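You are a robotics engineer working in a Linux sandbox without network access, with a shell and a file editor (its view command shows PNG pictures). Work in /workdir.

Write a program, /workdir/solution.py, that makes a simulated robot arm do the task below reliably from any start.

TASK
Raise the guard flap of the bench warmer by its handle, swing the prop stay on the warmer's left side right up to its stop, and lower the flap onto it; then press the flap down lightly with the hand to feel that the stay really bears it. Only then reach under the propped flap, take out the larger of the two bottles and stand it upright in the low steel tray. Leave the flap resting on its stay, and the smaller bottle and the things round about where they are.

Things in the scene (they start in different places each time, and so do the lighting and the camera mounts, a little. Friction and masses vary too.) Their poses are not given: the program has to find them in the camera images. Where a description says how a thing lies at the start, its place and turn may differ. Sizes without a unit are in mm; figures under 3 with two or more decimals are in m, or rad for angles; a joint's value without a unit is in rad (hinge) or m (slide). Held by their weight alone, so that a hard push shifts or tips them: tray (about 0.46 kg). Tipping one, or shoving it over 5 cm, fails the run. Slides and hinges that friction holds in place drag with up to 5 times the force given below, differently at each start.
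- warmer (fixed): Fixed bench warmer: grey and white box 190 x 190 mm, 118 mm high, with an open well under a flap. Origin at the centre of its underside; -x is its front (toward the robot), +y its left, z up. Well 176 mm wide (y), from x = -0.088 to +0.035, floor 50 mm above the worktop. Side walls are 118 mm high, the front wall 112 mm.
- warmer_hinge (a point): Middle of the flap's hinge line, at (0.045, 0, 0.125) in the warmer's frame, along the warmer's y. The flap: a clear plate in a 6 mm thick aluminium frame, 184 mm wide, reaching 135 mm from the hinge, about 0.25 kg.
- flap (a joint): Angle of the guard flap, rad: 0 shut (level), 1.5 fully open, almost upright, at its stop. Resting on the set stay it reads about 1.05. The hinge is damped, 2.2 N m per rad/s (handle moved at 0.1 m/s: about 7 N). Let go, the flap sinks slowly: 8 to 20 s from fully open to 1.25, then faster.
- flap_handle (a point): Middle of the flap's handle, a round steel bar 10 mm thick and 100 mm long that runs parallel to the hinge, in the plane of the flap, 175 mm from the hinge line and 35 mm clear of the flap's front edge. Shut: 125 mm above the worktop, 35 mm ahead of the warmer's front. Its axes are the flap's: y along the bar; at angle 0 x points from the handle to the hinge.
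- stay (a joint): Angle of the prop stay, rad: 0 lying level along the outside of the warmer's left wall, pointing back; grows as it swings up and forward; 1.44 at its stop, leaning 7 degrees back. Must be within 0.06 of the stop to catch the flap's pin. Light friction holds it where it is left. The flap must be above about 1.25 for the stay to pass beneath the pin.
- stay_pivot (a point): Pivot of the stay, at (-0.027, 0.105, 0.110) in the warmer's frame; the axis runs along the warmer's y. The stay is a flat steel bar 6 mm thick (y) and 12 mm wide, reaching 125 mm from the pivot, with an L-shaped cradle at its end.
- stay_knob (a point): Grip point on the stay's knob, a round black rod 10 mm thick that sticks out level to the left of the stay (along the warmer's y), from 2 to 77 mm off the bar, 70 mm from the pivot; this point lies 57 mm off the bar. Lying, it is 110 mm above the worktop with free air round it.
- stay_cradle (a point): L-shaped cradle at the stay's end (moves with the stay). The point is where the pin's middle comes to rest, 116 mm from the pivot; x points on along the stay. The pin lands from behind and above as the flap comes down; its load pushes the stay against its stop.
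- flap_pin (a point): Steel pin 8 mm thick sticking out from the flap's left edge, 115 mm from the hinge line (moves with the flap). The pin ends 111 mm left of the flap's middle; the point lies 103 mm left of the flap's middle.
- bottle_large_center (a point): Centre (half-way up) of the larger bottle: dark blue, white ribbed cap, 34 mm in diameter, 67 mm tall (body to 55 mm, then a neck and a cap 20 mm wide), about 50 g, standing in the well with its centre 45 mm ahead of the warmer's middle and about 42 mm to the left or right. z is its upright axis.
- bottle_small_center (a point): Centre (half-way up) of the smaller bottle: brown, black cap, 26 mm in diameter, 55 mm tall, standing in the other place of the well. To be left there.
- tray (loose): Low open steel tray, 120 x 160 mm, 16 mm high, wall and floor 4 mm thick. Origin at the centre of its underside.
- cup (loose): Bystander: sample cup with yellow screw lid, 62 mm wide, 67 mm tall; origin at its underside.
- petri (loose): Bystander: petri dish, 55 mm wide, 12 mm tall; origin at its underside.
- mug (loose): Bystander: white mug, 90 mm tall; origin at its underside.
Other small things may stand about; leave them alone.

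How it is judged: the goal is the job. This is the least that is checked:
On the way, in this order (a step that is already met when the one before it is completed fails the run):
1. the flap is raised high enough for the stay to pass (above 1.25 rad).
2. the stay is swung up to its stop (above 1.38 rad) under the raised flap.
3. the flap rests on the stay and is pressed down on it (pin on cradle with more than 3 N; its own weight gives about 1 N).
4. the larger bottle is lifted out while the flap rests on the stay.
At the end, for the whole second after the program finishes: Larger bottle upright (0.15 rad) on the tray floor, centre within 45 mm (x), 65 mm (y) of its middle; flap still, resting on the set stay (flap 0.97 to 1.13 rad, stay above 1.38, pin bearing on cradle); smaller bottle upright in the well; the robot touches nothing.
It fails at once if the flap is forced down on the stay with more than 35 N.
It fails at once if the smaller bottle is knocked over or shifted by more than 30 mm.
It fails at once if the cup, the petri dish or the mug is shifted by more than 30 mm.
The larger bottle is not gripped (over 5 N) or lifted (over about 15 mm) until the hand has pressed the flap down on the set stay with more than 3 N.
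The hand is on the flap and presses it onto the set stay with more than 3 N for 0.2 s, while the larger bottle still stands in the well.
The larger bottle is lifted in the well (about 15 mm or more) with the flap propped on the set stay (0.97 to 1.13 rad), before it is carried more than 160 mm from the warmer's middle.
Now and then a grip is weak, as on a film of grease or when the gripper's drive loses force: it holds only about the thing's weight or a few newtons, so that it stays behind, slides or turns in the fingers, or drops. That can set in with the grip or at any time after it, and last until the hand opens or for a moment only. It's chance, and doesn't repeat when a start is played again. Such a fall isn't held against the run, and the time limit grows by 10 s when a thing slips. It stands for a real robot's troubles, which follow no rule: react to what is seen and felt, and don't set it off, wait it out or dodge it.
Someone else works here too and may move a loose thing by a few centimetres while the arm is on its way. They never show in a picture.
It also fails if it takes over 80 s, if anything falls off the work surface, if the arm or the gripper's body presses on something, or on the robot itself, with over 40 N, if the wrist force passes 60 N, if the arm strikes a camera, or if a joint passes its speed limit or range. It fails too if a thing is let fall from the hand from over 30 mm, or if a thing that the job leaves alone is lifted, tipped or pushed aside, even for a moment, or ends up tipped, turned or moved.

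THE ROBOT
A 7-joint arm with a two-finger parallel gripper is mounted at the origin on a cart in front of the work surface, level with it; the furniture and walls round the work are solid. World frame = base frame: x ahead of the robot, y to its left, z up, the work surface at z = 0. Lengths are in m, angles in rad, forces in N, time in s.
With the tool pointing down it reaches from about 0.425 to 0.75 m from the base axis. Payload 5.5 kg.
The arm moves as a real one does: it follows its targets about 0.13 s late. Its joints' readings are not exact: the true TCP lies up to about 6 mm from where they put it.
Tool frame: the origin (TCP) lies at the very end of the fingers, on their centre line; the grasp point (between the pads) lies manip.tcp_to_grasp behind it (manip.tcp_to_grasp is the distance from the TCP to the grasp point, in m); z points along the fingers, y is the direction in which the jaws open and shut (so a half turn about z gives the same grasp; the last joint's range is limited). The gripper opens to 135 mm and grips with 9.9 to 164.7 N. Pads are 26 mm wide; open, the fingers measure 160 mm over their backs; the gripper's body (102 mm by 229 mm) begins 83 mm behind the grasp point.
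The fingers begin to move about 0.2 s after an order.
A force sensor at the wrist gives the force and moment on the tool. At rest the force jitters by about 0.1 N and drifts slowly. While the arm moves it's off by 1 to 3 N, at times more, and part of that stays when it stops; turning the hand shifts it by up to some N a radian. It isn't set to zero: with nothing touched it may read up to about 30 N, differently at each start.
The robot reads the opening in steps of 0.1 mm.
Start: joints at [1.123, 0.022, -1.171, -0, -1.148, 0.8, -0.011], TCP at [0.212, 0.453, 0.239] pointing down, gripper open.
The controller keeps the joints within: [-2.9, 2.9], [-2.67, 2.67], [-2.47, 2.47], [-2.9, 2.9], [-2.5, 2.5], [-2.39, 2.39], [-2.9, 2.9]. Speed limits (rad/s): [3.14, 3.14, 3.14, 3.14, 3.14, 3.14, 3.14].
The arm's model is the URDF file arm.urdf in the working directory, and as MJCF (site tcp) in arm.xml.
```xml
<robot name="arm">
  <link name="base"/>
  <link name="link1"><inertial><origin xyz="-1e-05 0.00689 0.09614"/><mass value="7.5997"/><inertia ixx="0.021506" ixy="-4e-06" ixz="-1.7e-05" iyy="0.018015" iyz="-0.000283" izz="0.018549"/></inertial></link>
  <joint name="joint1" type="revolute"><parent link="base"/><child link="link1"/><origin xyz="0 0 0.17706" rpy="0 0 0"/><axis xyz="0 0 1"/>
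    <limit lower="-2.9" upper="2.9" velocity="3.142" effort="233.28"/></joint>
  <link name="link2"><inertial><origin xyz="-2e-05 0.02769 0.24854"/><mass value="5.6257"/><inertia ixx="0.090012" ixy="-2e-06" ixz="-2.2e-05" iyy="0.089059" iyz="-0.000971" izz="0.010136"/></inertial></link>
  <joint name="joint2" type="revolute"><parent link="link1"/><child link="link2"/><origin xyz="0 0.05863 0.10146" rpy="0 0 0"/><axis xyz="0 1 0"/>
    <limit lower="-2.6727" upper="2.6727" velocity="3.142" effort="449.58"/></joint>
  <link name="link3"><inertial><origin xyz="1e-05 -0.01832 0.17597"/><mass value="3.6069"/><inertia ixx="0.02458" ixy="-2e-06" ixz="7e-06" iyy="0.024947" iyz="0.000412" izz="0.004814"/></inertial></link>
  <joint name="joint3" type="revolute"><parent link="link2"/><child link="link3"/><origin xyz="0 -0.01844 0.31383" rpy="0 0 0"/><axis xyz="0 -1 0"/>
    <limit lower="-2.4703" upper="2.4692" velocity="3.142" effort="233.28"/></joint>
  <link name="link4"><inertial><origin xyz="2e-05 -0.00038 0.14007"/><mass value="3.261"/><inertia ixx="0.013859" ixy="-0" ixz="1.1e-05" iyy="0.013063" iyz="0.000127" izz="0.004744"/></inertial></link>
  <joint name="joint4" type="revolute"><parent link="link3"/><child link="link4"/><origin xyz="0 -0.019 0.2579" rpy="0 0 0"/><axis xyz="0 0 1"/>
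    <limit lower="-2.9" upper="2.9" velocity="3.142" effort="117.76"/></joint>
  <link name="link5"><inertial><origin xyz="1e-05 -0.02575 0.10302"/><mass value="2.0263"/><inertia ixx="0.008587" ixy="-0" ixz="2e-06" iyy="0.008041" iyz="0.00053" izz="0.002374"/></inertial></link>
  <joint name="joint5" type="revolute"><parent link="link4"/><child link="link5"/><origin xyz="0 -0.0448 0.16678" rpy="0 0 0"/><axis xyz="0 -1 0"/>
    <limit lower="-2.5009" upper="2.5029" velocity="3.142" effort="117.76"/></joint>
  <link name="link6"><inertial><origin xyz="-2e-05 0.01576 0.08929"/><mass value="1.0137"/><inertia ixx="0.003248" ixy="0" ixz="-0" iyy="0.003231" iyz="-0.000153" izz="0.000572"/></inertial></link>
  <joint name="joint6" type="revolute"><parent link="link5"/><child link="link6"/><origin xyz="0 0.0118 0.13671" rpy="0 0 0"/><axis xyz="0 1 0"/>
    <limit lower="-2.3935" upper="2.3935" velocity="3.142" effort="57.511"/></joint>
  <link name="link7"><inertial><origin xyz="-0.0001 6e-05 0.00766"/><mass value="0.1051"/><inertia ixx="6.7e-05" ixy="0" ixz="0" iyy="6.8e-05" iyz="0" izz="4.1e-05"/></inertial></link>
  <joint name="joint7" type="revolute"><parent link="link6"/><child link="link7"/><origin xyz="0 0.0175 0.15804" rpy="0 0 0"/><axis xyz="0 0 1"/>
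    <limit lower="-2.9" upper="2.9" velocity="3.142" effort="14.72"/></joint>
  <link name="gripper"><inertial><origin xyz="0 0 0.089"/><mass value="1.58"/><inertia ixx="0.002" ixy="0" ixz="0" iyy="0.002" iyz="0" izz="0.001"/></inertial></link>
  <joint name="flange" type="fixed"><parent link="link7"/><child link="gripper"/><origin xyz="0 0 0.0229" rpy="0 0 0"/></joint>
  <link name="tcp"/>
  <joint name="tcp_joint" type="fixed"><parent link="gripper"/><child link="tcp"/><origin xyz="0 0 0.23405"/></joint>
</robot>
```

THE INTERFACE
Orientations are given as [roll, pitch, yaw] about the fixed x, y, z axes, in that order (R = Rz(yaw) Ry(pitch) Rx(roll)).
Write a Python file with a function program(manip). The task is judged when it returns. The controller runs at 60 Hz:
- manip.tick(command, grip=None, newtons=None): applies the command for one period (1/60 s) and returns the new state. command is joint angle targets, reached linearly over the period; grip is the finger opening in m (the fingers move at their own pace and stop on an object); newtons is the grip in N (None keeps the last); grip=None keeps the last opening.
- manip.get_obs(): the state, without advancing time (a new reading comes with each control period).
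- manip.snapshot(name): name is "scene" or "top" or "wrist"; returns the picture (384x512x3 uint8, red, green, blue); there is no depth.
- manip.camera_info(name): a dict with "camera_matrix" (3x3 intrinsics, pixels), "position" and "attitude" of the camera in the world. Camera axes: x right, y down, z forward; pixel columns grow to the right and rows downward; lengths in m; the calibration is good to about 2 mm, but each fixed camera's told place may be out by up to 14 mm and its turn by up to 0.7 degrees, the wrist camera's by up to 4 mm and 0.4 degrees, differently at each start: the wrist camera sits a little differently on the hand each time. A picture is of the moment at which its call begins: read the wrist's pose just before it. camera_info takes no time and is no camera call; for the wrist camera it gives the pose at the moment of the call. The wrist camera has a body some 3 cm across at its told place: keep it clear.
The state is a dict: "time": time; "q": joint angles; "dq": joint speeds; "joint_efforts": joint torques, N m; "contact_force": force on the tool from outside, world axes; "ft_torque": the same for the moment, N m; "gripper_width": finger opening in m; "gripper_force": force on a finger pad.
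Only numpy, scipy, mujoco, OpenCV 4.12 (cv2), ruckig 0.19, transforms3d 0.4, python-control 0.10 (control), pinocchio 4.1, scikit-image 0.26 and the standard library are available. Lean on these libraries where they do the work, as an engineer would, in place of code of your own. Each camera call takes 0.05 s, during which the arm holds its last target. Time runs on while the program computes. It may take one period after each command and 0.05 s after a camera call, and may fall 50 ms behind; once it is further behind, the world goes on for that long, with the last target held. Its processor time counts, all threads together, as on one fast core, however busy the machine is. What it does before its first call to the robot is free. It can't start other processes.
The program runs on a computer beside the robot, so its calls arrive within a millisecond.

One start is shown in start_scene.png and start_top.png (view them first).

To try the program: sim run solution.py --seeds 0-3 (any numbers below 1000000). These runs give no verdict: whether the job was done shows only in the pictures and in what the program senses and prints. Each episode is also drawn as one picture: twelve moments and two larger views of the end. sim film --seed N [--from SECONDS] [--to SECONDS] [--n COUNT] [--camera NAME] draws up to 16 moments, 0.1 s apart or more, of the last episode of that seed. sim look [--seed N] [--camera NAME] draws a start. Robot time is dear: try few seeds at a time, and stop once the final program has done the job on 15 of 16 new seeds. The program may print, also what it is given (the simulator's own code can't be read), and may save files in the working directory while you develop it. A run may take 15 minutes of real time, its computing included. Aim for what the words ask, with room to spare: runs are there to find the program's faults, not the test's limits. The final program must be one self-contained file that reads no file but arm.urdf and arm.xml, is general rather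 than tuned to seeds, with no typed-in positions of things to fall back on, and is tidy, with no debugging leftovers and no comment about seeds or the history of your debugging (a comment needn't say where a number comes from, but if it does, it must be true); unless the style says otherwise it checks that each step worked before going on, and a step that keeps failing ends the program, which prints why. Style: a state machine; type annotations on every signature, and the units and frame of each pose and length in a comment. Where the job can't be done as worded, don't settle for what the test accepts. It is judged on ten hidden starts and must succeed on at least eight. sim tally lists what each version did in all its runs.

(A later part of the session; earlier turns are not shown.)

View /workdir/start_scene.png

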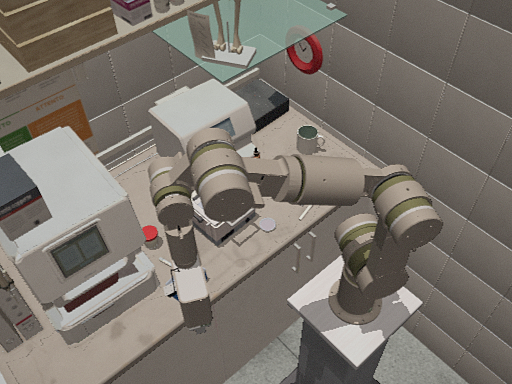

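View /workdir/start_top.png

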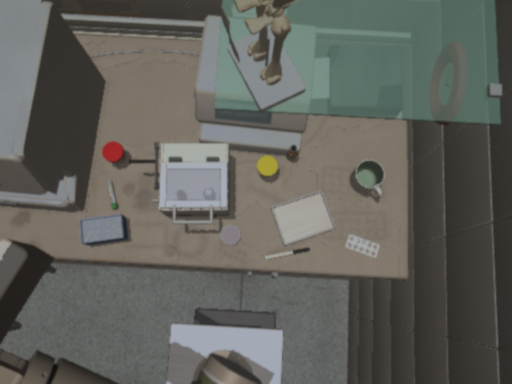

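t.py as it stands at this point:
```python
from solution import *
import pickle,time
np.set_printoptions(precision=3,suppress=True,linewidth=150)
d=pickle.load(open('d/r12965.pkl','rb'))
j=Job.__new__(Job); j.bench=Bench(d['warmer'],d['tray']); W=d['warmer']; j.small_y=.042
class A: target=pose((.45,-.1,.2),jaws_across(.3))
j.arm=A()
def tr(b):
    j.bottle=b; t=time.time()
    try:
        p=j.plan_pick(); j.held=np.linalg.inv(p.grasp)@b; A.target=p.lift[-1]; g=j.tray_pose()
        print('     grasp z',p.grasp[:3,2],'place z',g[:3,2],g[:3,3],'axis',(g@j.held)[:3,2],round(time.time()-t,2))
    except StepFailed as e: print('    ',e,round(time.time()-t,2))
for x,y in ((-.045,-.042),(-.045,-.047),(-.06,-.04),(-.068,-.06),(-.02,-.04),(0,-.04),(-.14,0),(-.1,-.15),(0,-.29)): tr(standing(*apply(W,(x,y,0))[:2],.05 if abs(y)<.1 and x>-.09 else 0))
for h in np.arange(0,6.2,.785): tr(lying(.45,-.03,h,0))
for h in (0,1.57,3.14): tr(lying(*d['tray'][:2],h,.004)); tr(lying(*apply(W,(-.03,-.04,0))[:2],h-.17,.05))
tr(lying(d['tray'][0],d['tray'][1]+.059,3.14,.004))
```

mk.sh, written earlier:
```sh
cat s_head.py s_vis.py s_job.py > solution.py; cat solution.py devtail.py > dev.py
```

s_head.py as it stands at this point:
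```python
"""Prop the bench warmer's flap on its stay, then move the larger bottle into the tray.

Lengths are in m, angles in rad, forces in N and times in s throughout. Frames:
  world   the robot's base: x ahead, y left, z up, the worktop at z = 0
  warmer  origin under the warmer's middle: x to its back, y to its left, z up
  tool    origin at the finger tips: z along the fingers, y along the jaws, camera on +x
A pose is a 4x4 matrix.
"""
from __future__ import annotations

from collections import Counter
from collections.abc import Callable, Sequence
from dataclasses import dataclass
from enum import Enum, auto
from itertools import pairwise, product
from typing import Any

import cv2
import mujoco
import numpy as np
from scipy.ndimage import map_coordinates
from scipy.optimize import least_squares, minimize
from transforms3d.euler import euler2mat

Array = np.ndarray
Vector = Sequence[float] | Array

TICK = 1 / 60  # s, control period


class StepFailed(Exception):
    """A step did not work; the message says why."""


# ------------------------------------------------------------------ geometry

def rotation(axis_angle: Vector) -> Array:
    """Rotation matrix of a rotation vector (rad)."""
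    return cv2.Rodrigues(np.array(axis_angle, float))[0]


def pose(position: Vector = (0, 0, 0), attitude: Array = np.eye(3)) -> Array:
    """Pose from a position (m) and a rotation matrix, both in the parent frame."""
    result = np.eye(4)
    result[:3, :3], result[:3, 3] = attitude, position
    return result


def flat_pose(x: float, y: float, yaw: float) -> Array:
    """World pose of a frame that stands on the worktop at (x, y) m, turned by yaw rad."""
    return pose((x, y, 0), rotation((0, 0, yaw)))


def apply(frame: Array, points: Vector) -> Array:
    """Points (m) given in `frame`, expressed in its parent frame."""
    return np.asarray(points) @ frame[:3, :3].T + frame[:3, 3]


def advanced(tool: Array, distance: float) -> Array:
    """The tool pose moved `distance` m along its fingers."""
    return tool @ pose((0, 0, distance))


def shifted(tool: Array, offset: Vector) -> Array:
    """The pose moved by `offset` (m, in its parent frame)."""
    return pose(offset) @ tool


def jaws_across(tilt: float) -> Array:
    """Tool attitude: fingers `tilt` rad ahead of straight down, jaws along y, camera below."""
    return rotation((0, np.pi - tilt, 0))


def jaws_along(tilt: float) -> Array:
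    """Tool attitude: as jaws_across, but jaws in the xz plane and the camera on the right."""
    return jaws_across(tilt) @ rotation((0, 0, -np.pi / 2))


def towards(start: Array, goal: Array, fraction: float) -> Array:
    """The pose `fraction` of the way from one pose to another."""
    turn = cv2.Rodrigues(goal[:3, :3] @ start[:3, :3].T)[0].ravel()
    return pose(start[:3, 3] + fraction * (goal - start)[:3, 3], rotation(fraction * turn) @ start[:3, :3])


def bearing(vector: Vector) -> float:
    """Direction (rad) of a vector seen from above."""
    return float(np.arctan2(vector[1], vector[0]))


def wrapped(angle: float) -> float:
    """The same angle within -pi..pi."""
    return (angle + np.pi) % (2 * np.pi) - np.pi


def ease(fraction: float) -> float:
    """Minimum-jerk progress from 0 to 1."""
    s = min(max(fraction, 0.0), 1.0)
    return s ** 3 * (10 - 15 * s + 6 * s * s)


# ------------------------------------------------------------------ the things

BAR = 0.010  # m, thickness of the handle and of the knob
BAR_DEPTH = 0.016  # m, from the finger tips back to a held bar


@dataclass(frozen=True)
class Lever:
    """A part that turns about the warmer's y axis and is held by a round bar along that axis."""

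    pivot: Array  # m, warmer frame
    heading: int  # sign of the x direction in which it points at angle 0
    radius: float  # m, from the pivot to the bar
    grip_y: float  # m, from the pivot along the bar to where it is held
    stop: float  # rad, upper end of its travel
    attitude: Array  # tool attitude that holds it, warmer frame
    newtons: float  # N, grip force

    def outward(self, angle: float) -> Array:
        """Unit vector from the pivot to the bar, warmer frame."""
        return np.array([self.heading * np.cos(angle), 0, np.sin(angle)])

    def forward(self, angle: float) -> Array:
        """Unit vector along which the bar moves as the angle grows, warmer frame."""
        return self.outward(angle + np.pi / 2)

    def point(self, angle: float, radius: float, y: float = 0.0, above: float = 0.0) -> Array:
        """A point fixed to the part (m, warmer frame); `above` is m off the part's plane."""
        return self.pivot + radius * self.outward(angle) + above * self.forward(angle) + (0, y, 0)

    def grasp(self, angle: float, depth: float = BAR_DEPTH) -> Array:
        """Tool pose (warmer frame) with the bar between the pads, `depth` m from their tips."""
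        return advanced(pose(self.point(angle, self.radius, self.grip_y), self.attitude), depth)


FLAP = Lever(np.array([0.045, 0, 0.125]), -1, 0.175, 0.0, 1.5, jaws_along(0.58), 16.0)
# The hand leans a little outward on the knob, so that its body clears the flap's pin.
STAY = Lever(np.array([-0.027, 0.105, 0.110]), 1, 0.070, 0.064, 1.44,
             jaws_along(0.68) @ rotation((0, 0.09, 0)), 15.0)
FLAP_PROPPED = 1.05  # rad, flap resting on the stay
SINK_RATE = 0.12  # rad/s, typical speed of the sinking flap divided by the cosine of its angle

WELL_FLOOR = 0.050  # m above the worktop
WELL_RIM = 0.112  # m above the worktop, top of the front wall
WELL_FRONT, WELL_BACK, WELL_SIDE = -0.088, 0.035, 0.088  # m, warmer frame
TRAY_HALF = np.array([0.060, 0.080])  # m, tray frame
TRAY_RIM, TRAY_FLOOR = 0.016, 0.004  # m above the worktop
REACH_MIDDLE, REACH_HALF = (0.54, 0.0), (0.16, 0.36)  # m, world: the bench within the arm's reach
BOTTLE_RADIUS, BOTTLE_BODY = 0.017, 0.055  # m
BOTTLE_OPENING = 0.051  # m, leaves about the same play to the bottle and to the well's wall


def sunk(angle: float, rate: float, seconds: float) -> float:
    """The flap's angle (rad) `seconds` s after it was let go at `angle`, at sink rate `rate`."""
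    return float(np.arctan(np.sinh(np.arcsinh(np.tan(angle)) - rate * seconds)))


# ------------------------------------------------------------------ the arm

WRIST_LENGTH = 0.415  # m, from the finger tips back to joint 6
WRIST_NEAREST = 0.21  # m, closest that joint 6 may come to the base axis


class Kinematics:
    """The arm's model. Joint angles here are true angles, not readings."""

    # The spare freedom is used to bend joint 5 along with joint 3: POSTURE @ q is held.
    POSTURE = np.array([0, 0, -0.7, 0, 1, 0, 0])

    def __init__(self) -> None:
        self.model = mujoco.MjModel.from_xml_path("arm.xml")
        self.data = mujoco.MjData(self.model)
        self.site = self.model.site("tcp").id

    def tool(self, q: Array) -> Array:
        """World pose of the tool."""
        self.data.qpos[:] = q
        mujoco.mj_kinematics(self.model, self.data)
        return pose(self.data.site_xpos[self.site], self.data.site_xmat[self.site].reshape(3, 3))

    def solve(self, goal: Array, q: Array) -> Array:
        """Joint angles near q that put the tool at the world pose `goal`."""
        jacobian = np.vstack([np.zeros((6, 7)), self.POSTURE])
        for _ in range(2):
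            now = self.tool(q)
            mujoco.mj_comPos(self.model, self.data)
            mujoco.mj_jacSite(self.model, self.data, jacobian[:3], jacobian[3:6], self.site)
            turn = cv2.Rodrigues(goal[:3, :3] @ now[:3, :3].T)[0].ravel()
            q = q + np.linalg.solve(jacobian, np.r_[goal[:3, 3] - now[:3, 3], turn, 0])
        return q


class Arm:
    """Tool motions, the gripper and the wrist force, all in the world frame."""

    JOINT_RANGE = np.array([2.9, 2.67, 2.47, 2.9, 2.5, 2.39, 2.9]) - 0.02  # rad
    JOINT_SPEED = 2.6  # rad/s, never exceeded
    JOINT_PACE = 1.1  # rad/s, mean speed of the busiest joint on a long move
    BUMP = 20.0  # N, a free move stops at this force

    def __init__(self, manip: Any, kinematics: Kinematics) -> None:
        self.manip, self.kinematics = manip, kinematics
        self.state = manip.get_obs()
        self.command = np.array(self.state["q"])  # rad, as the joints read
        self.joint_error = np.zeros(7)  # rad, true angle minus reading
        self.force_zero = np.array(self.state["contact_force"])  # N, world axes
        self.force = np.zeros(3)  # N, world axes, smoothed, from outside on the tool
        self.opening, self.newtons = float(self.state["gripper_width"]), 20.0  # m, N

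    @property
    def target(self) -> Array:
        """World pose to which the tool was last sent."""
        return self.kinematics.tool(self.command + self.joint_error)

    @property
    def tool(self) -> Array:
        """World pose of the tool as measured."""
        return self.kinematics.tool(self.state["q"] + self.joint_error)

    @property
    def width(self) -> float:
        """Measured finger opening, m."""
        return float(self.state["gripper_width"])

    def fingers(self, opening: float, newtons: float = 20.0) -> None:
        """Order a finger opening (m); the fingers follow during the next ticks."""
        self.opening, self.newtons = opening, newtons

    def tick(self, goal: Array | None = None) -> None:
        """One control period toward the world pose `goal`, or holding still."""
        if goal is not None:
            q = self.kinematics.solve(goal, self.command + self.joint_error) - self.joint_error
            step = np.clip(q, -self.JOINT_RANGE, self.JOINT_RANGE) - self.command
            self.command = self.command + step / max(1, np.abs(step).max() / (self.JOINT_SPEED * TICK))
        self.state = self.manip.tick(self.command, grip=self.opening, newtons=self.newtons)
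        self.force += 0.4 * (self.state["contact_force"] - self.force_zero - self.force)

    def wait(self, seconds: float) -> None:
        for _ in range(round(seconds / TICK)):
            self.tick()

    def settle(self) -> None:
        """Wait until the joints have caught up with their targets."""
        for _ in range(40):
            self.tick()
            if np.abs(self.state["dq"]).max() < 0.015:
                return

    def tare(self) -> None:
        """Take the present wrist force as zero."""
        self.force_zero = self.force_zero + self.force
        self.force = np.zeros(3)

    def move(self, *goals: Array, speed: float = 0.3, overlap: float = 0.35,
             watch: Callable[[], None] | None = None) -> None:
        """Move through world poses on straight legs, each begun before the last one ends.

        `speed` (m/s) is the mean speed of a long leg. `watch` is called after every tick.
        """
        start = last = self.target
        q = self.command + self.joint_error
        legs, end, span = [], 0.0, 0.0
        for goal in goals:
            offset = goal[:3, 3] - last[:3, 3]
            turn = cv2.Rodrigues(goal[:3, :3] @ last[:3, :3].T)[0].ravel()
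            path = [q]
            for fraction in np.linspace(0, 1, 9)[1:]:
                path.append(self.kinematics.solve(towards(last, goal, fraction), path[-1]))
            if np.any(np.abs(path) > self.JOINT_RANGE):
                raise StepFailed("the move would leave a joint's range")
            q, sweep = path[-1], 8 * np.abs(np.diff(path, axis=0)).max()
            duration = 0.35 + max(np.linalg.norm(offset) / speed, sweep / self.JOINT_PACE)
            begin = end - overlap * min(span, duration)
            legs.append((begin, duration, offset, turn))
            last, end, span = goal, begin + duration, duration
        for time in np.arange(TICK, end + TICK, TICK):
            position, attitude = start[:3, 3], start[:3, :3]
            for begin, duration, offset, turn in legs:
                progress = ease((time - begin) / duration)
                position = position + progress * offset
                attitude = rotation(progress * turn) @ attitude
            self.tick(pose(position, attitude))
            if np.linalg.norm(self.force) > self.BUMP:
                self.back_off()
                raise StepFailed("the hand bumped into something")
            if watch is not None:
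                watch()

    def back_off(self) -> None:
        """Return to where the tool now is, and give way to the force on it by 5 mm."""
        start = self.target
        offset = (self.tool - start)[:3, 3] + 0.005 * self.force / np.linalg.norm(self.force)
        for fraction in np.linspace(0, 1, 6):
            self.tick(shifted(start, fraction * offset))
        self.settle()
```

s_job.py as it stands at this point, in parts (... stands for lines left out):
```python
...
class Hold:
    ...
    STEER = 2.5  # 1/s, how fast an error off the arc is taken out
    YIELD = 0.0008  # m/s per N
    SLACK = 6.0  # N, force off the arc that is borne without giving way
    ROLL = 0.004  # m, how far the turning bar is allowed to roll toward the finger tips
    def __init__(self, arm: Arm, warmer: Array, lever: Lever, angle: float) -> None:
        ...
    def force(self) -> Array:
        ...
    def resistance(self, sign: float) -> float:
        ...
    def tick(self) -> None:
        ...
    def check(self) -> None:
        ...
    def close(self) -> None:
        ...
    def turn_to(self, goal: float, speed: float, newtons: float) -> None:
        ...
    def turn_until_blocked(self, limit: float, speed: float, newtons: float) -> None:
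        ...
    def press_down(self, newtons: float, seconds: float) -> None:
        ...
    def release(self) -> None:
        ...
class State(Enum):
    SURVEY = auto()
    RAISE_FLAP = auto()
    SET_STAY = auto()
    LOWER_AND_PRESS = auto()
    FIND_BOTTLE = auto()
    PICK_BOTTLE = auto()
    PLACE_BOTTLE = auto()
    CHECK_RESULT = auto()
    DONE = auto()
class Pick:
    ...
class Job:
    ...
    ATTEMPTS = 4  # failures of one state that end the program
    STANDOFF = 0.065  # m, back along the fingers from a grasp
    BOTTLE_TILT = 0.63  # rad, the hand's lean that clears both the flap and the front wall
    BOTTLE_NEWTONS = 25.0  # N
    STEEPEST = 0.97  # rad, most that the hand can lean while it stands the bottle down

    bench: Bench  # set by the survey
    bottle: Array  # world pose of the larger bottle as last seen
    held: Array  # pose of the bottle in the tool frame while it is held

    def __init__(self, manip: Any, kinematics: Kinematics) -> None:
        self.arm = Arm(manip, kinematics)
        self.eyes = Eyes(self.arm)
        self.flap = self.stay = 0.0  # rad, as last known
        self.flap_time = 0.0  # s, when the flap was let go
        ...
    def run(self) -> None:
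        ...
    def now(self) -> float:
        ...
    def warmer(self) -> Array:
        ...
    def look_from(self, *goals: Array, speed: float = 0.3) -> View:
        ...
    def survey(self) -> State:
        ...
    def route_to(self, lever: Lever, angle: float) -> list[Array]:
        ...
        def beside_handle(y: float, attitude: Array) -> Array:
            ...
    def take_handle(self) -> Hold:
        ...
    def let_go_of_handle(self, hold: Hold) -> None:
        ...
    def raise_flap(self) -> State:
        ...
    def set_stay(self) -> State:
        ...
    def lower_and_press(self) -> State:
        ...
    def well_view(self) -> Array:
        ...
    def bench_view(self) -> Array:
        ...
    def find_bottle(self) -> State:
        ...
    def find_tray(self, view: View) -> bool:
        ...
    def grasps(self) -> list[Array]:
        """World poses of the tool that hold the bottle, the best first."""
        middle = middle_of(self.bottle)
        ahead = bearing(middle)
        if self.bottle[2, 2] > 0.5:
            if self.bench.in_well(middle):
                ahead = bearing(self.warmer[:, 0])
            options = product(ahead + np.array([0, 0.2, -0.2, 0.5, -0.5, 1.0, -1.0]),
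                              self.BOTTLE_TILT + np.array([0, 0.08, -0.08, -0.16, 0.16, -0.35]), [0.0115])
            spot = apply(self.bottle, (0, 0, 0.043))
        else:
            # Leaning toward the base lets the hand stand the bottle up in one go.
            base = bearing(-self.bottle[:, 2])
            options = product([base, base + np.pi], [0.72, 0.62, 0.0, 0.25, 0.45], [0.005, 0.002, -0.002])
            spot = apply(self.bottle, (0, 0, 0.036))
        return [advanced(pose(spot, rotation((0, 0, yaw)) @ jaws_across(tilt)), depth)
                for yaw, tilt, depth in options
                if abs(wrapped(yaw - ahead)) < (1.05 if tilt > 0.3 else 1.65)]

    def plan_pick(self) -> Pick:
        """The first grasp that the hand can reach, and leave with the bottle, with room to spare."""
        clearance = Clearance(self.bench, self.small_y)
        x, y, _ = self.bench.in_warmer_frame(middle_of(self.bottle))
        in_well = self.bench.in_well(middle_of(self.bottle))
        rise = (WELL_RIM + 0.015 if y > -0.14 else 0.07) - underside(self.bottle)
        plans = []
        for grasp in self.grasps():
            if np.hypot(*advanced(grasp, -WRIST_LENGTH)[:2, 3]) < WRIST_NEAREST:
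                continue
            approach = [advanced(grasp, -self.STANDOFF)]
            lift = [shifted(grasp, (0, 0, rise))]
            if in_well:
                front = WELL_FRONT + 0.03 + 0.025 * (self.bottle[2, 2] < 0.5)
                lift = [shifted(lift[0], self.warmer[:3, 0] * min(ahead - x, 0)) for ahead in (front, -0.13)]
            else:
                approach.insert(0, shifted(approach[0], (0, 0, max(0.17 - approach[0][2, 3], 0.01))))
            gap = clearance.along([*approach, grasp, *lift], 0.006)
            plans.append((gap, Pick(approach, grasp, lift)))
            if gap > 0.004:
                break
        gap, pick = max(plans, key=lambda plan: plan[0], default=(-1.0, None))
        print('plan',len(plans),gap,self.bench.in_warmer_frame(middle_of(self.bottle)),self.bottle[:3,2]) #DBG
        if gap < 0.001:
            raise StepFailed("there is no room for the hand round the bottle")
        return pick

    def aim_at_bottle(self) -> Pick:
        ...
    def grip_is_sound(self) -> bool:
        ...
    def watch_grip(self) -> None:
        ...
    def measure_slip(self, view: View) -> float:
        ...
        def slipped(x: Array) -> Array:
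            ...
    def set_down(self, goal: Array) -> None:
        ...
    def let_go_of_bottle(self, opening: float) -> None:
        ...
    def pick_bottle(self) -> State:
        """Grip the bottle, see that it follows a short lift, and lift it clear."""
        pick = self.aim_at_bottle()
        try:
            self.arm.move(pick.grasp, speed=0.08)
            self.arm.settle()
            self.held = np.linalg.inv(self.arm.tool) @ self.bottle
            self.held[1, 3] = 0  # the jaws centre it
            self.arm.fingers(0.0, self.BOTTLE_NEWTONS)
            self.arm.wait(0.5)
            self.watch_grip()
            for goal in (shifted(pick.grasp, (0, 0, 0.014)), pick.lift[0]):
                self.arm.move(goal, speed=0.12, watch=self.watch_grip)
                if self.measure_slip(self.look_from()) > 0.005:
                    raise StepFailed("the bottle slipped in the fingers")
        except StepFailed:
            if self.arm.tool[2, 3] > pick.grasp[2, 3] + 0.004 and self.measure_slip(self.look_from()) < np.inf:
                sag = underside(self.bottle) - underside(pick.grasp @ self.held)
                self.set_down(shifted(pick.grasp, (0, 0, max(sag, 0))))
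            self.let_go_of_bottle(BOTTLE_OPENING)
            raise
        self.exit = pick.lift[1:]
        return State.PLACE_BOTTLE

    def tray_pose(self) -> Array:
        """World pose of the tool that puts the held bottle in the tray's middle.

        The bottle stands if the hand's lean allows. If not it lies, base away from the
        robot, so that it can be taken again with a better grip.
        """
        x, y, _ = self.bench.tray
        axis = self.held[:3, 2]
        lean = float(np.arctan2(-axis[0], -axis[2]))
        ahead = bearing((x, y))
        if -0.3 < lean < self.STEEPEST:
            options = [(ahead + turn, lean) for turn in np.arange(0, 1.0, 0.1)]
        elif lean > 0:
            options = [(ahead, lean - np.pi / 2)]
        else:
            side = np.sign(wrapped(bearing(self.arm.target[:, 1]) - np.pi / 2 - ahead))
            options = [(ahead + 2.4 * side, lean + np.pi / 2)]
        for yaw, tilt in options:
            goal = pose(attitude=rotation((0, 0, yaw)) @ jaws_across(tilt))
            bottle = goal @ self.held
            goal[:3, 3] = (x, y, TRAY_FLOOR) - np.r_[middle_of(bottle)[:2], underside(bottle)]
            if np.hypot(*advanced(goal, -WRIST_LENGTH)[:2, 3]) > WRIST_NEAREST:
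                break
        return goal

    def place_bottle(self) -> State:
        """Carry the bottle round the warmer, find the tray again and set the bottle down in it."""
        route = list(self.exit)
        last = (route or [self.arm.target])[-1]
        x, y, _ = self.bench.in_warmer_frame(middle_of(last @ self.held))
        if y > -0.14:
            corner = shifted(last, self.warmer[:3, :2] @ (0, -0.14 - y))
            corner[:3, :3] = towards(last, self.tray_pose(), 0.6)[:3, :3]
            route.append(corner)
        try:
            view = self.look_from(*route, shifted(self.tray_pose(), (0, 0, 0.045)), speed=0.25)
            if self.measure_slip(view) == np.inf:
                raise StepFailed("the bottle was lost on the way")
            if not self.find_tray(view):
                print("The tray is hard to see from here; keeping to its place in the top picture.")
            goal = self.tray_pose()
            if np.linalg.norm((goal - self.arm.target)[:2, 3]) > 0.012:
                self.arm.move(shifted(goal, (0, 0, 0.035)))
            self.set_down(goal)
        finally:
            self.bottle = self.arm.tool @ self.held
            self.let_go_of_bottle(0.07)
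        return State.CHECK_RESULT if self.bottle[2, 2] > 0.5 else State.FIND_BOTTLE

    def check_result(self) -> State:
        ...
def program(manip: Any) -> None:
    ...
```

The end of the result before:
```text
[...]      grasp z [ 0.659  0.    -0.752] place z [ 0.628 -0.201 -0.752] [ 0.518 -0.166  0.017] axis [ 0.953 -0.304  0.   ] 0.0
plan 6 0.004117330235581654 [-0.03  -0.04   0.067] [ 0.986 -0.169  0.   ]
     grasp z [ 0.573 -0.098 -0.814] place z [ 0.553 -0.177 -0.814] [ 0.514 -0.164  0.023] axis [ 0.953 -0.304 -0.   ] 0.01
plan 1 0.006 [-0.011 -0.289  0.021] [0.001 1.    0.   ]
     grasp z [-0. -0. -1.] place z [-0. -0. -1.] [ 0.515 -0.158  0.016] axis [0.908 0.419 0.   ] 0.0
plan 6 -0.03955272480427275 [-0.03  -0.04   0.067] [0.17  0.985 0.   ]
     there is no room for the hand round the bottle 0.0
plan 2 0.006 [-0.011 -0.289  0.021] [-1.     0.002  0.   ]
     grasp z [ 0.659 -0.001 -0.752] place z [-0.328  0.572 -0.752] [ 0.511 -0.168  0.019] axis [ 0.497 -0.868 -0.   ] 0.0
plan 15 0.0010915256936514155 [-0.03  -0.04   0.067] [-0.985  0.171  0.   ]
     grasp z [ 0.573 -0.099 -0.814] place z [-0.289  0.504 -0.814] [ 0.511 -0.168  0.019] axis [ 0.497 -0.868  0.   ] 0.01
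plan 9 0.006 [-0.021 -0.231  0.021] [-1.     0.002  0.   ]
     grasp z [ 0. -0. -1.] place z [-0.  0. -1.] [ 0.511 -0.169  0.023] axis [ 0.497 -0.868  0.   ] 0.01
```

```bash
cd /workdir; python - <<'E'
s=open('s_head.py').read()
a=s.index('def towards(');b=s.index('def bearing')
s=s[:a]+'''def turn_between(start: Array, goal: Array) -> Array:
    """Rotation vector (rad, parent frame) of the shortest turn from one pose to another."""
    return cv2.Rodrigues(goal[:3, :3] @ start[:3, :3].T)[0].ravel()


'''+s[b:]
s=s.replace('''            turn = cv2.Rodrigues(goal[:3, :3] @ now[:3, :3].T)[0].ravel()
            q = q + np.linalg.solve(jacobian, np.r_[goal[:3, 3] - now[:3, 3], turn, 0])''','''            q = q + np.linalg.solve(jacobian, np.r_[(goal - now)[:3, 3], turn_between(now, goal), 0])''')
a=s.index("            offset = goal[:3, 3] - last[:3, 3]");b=s.index("            q, sweep =")
s=s[:a]+'''            offset = (goal - last)[:3, 3]
            turn, path = self.plan_leg(last, goal, q)
'''+s[b:]
s=s.replace("8 * np.abs(np.diff(path, axis=0)).max()","(len(path) - 1) * np.abs(np.diff(path, axis=0)).max()")
s=s.replace('''    def move(self''','''    def plan_leg(self, start: Array, goal: Array, q: Array) -> tuple[Array, list[Array]]:
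        """The turn (rad, world) and the joint path between two world poses, begun at q.

        Near a half turn it may go the long way round, to keep the last joint in range.
        """
        turn = turn_between(start, goal)
        angle = np.linalg.norm(turn)
        for way in [turn, turn * (1 - 2 * np.pi / angle)] if angle > 1.8 else [turn]:
            path = [q]
            for fraction in np.linspace(0, 1, 9)[1:]:
                position = start[:3, 3] + fraction * (goal - start)[:3, 3]
                path.append(self.kinematics.solve(pose(position, rotation(fraction * way) @ start[:3, :3]), path[-1]))
            if np.all(np.abs(path) < self.JOINT_RANGE):
                return way, path
        raise StepFailed("the move would leave a joint's range")

    def move(self''')
s=s.replace('''def wrapped(''','''def yaw_of(tool: Array) -> float:
    """Direction (rad) that the hand faces, away from its camera, when its jaws are level."""
    return bearing(tool[:, 1]) - np.pi / 2


def wrapped(''')
s=s.replace('''WRIST_LENGTH = 0.415  # m, from the finger tips back to joint 6
WRIST_NEAREST = 0.21  # m, closest that joint 6 may come to the base axis
''','''def within_reach(tool: Array) -> bool:
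    """Whether a world pose keeps joint 6, 0.415 m behind the tips, clear of the robot's column."""
    return bool(0.21 < np.hypot(*advanced(tool, -0.415)[:2, 3]) < 0.70)
''')
open('s_head.py','w').write(s)
s=open('s_job.py').read()
s=s.replace("if np.hypot(*advanced(grasp, -WRIST_LENGTH)[:2, 3]) < WRIST_NEAREST:","if not within_reach(grasp):")
s=s.replace("options = product([base, base + np.pi], [0.72, 0.62, 0.0, 0.25, 0.45], [0.005, 0.002, -0.002])",
"""depths = [0.005, 0.002, -0.002]
            options = [*product([base], [0.72, 0.62, 0.0, 0.25, 0.45], depths),
                       *product([base + np.pi], [0.0, 0.25], depths)]""")
s=s.replace("(1.05 if tilt > 0.3 else 1.65)","(1.05 if tilt > 0.3 else 2.4)")
a=s.index("        if -0.3 < lean <");b=s.index("        try:\n            view = self.look_from(*route, shifted")
s=s[:a]+'''        if 0 <= lean < self.STEEPEST:
            options = [(ahead + turn, lean) for turn in np.arange(0, 1.0, 0.1)]
        elif -self.STEEPEST < lean < 0:
            options = [(ahead + np.pi + turn, lean) for turn in np.arange(0.4, 1.0, 0.1)]
        elif lean < 0:
            options = [(ahead, lean + np.pi / 2)]
        else:
            options = [(ahead + 2.5, lean - np.pi / 2)]
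        for yaw, tilt in options:
            goal = pose(attitude=rotation((0, 0, yaw)) @ jaws_across(tilt))
            bottle = goal @ self.held
            goal[:3, 3] = (x, y, TRAY_FLOOR) - np.r_[middle_of(bottle)[:2], underside(bottle)]
            if within_reach(goal):
                break
        return goal

    def route_to_tray(self) -> list[Array]:
        """World poses that take the lifted bottle round the warmer to just above the tray."""
        route = [self.arm.target, *self.pick.lift[1:]]
        goal = self.tray_pose()
        _, y, _ = self.bench.in_warmer_frame(middle_of(route[-1] @ self.held))
        if y > -0.14:
            corner = shifted(route[-1], self.warmer[:3, 1] * (-0.14 - y))
            facing = wrapped(bearing(corner[:, 3]) - yaw_of(corner))
            corner[:3, :3] = rotation((0, 0, np.clip(facing, -0.3, 0.3))) @ corner[:3, :3]
            route.append(corner)
        if np.linalg.norm(turn_between(route[-1], goal)) > 0.9:
            # The hand's body needs room to swing round.
            x, y, _ = self.bench.in_warmer_frame(goal[:3, 3])
            spot = apply(self.warmer, (x, min(y, -0.26), 0.16))
            route += [pose(spot, route[-1][:3, :3]), pose(spot, goal[:3, :3])]
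        return [*route[1:], shifted(goal, (0, 0, 0.045))]

    def place_bottle(self) -> State:
        """Carry the bottle round the warmer, find the tray again and set the bottle down in it."""
'''+s[b:]
s=s.replace("self.look_from(*route, shifted(self.tray_pose(), (0, 0, 0.045)), speed=0.25)","self.look_from(*self.route_to_tray(), speed=0.25)")
s=s.replace("        self.exit = pick.lift[1:]\n","").replace("        pick = self.aim_at_bottle()","        self.pick = pick = self.aim_at_bottle()")
s=s.replace("    held: Array ","    pick: Pick  # how the bottle was last taken\n    held: Array ")
s=s.replace("if gap < 0.001:","if gap <= 0:")
open('s_job.py','w').write(s)
E
sh mk.sh; python t.py | grep -v plan | tail -16; sim run dev.py --seeds 1-3
```

```text
     grasp z [ 0.561 -0.179 -0.808] place z [ 0.561 -0.179 -0.808] [ 0.513 -0.164  0.038] axis [0. 0. 1.] 0.0
     there is no room for the hand round the bottle 0.0
     grasp z [ 0.175  0.175 -0.969] place z [-0.144  0.201 -0.969] [ 0.501 -0.154  0.016] axis [-0.581  0.814  0.   ] 0.01
     grasp z [ 0.     0.247 -0.969] place z [-0.144  0.201 -0.969] [ 0.501 -0.154  0.016] axis [-0.581  0.814  0.   ] 0.01
     there is no room for the hand round the bottle 0.01
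     grasp z [ 0.435 -0.001 -0.9  ] place z [ 0.414 -0.132 -0.9  ] [ 0.501 -0.16   0.016] axis [-0.953  0.304  0.   ] 0.01
     grasp z [ 0.467  0.465 -0.752] place z [ 0.749  0.068 -0.659] [ 0.511 -0.162  0.037] axis [ 0. -0.  1.] 0.0
     grasp z [ 0.  0. -1.] place z [ 0. -0. -1.] [ 0.499 -0.159  0.016] axis [-0.953  0.304  0.   ] 0.0
     there is no room for the hand round the bottle 0.0
     grasp z [ 0.  0. -1.] place z [-0.  0. -1.] [ 0.502 -0.155  0.016] axis [-0.581  0.814  0.   ] 0.0
     there is no room for the hand round the bottle 0.0
     grasp z [-0. -0. -1.] place z [ 0. -0. -1.] [ 0.499 -0.159  0.016] axis [-0.953  0.304  0.   ] 0.0
     there is no room for the hand round the bottle 0.0
     grasp z [ 0.659 -0.001 -0.752] place z [ 0.749  0.068 -0.659] [ 0.508 -0.162  0.039] axis [0. 0. 1.] 0.0
     grasp z [ 0.573 -0.099 -0.814] place z [ 0.811  0.074 -0.581] [ 0.509 -0.162  0.039] axis [-0. -0.  1.] 0.01
     grasp z [ 0. -0. -1.] place z [ 0. -0. -1.] [ 0.499 -0.159  0.023] axis [-0.953  0.304  0.   ] 0.01
seed 1: ran (38.94 s, 0.72 s of it while the program computed)
  peaks (forces smoothed over 0.04 s; joint_speed as a share of its limit): {'wrist_N': 39.95, 'joint_speed': 0.49}
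  printed:
    cal [0.5675 0.1685 0.16  ] 0.44999999999999996 -> [0.5644 0.1715] 0.1686 [0.313 0.791] [-0.0007  0.0029  0.0004] [-0.     -0.001   0.0006 -0.0006 -0.001   0.0009  0.0004]
    flap 0.0 0.0 0.0 0.5333519048596568
    raised 1.5431428571428552 1.4996254448129684 [0.0069 0.0021]
    stay 0.3129026925202566 0.38 0.7435820364095421
    stay set 1.5700000000000018 1.384803596800487 [-0.0018 -0.0062] 3.127665157832733
    flap 1.4996254448129684 1.3861116413151768 1.394111641315177 0.6245374339274172
    pressed 1.048311970913538 1.0470365620639421 [ 0.0027 -0.0035] 5.486068797271805
    plan 15 0.0023342645118852347 [-0.0399 -0.0462  0.067 ] [-0.9892 -0.1468  0.    ]
    plan 6 -0.02119234150090617 [-0.0353 -0.0424  0.067 ] [0.9635 0.2679 0.    ]
    33.1 s: PICK_BOTTLE failed: there is no room for the hand round the bottle.
    33.7 s: FIND_BOTTLE failed: the hand bumped into something.
    plan 15 0.0 [-0.0407 -0.0458  0.067 ] [-0.9927 -0.1205  0.    ]
    34.8 s: PICK_BOTTLE failed: there is no room for the hand round the bottle.
    plan 15 0.00037725356713963465 [-0.0415 -0.047   0.067 ] [-0.9917 -0.1289  0.    ]
    plan 6 -0.019132363958557802 [-0.0371 -0.0432  0.067 ] [0.9696 0.2446 0.    ]
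    36.4 s: PICK_BOTTLE failed: there is no room for the hand round the bottle.
    plan 15 -0.0006179227144685092 [-0.0425 -0.0468  0.067 ] [-0.9944 -0.1054  0.    ]
    37.5 s: PICK_BOTTLE failed: there is no room for the hand round the bottle.
    Giving up: PICK_BOTTLE keeps failing.
    saved r84386
seed 2: ran (62.94 s, 0.76 s of it while the program computed)
  peaks (forces smoothed over 0.04 s; joint_speed as a share of its limit): {'wrist_N': 30.04, 'joint_speed': 0.52}
  printed:
    cal [ 0.5599  0.1223 -0.14  ] 0.03 -> [0.5544 0.1231] -0.149 [0.235 0.741] [0.0008 0.0005 0.    ] [-0.     -0.002   0.0011  0.0008 -0.001   0.0008  0.0004]
    flap 0.0 0.0 0.016 0.5634598550144624
    raised 1.5351428571428554 1.5078435604699822 [0.0065 0.0033]
    stay 0.23535183356326697 0.28 0.8763666845392631
    stay set 1.5357142857142874 1.3927262681472634 [-0.0024 -0.0056] 4.2721440898681795
    flap 1.5 1.3914099072252621 1.4314099072252624 0.6349438091731393
    pressed 1.0641160968385104 1.0540902099538414 [ 0.0026 -0.0015] 5.5268470240091006
    plan 1 0.006 [-0.0435 -0.0406  0.0775] [0. 0. 1.]
    plan 1 0.006 [-0.0423 -0.0397  0.0775] [0. 0. 1.]
    slip 0.2651909589767456 0.08422911167144775 [-0.0307  0.      0.0139] [ 0.4373 -0.     -0.1788]
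    slip 0.08548116683959961 0.061144113540649414 [ 0.0037 -0.     -0.0178] [ 0.1039 -0.     -0.0102]
    38.2 s: PICK_BOTTLE failed: the bottle slipped in the fingers.
    plan 1 0.006 [-0.0434 -0.04    0.0775] [0. 0. 1.]
    plan 1 0.006 [-0.042  -0.039   0.0775] [0. 0. 1.]
    slip 0.27455413341522217 0.0594402551651001 [-0.0249  0.     -0.0046] [ 0.5213  0.     -0.1877]
    slip 0.05953305959701538 0.05841696262359619 [-0.0008  0.      0.0002] [ 0.0117  0.     -0.0007]
    46.0 s: PICK_BOTTLE failed: the bottle slipped in the fingers.
    plan 1 0.006 [-0.0426 -0.0391  0.0775] [0. 0. 1.]
    plan 1 0.006 [-0.0417 -0.0383  0.0775] [0. 0. 1.]
    slip 0.2501488924026489 0.0584789514541626 [-0.0264 -0.     -0.0032] [ 0.52   -0.     -0.1879]
    slip 0.059580206871032715 0.058482468128204346 [ 0.0004 -0.      0.0004] [-0.0096  0.      0.0007]
    53.8 s: PICK_BOTTLE failed: the bottle slipped in the fingers.
    plan 1 0.006 [-0.0417 -0.0383  0.0775] [0. 0. 1.]
    plan 1 0.006 [-0.0405 -0.0375  0.0775] [0. 0. 1.]
    slip 0.24565130472183228 0.05647909641265869 [-0.0236 -0.     -0.003 ] [ 0.4803 -0.     -0.1842]
    slip 0.05660116672515869 0.055672407150268555 [-0.001  -0.     -0.0001] [ 0.017  -0.     -0.0017]
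    61.6 s: PICK_BOTTLE failed: the bottle slipped in the fingers.
    Giving up: PICK_BOTTLE keeps failing.
    saved r65044
seed 3: ran (57.84 s, 0.69 s of it while the program computed)
  peaks (forces smoothed over 0.04 s; joint_speed as a share of its limit): {'wrist_N': 31.16, 'joint_speed': 0.5}; upsets: ['tray was moved 25 mm at 32.2 s']
  printed:
    cal [0.5483 0.1174 0.04  ] 0.3 -> [0.5476 0.1175] 0.0315 [0.199 0.752] [-0.0017  0.0008  0.0022] [ 0.     -0.0011 -0.     -0.0005 -0.0014  0.0012  0.0004]
    flap 0.0 0.0 0.0 0.6094236526695428
    raised 1.5031428571428562 1.5040791158341893 [-0.006   0.0017]
    stay 0.19900222089541775 0.28 0.8528787315580909
    stay set 1.5528571428571445 1.3812116396698475 [-0.0015 -0.0058] 5.10702434978092
    flap 1.5 1.384500686643936 1.4165006866439365 0.6279023110028892
    pressed 1.050248864525353 1.0506772233117807 [ 0.0015 -0.0023] 5.498922810867173
    plan 1 0.005987506122873227 [-0.041  -0.0445  0.0775] [0. 0. 1.]
    plan 1 0.006 [-0.0418 -0.0429  0.0775] [0. 0. 1.]
    35.8 s: PICK_BOTTLE failed: the grip on the bottle gave way (opening 33 mm).
    plan 1 0.006 [-0.0405 -0.0439  0.0775] [0. 0. 1.]
    plan 1 0.006 [-0.0413 -0.0425  0.0775] [0. 0. 1.]
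    slip 0.25076717138290405 0.05599164962768555 [-0.0227  0.      0.001 ] [ 0.4456 -0.     -0.1795]
    slip 0.05807805061340332 0.05634021759033203 [0.     0.     0.0004] [-0.0035 -0.      0.0005]
    43.6 s: PICK_BOTTLE failed: the bottle slipped in the fingers.
    plan 1 0.006 [-0.0394 -0.0436  0.0775] [0. 0. 1.]
    plan 1 0.006 [-0.0401 -0.0423  0.0775] [0. 0. 1.]
    48.7 s: PICK_BOTTLE failed: the grip on the bottle gave way (opening 33 mm).
    plan 1 0.006 [-0.0391 -0.0435  0.0775] [0. 0. 1.]
    plan 1 0.006 [-0.0401 -0.042   0.0775] [0. 0. 1.]
    slip 0.23236721754074097 0.05444049835205078 [-0.0218  0.      0.0009] [ 0.4252  0.     -0.1765]
    slip 0.05493927001953125 0.054907917976379395 [-0.0005  0.      0.0002] [ 0.0083 -0.     -0.0013]
    56.5 s: PICK_BOTTLE failed: the bottle slipped in the fingers.
    Giving up: PICK_BOTTLE keeps failing.
    saved r55524
seed 1 drawn, picture: /workdir/pics/film_8_1.png
seed 2 drawn, picture: /workdir/pics/film_8_2.png
seed 3 drawn, picture: /workdir/pics/film_8_3.png
3 run
```

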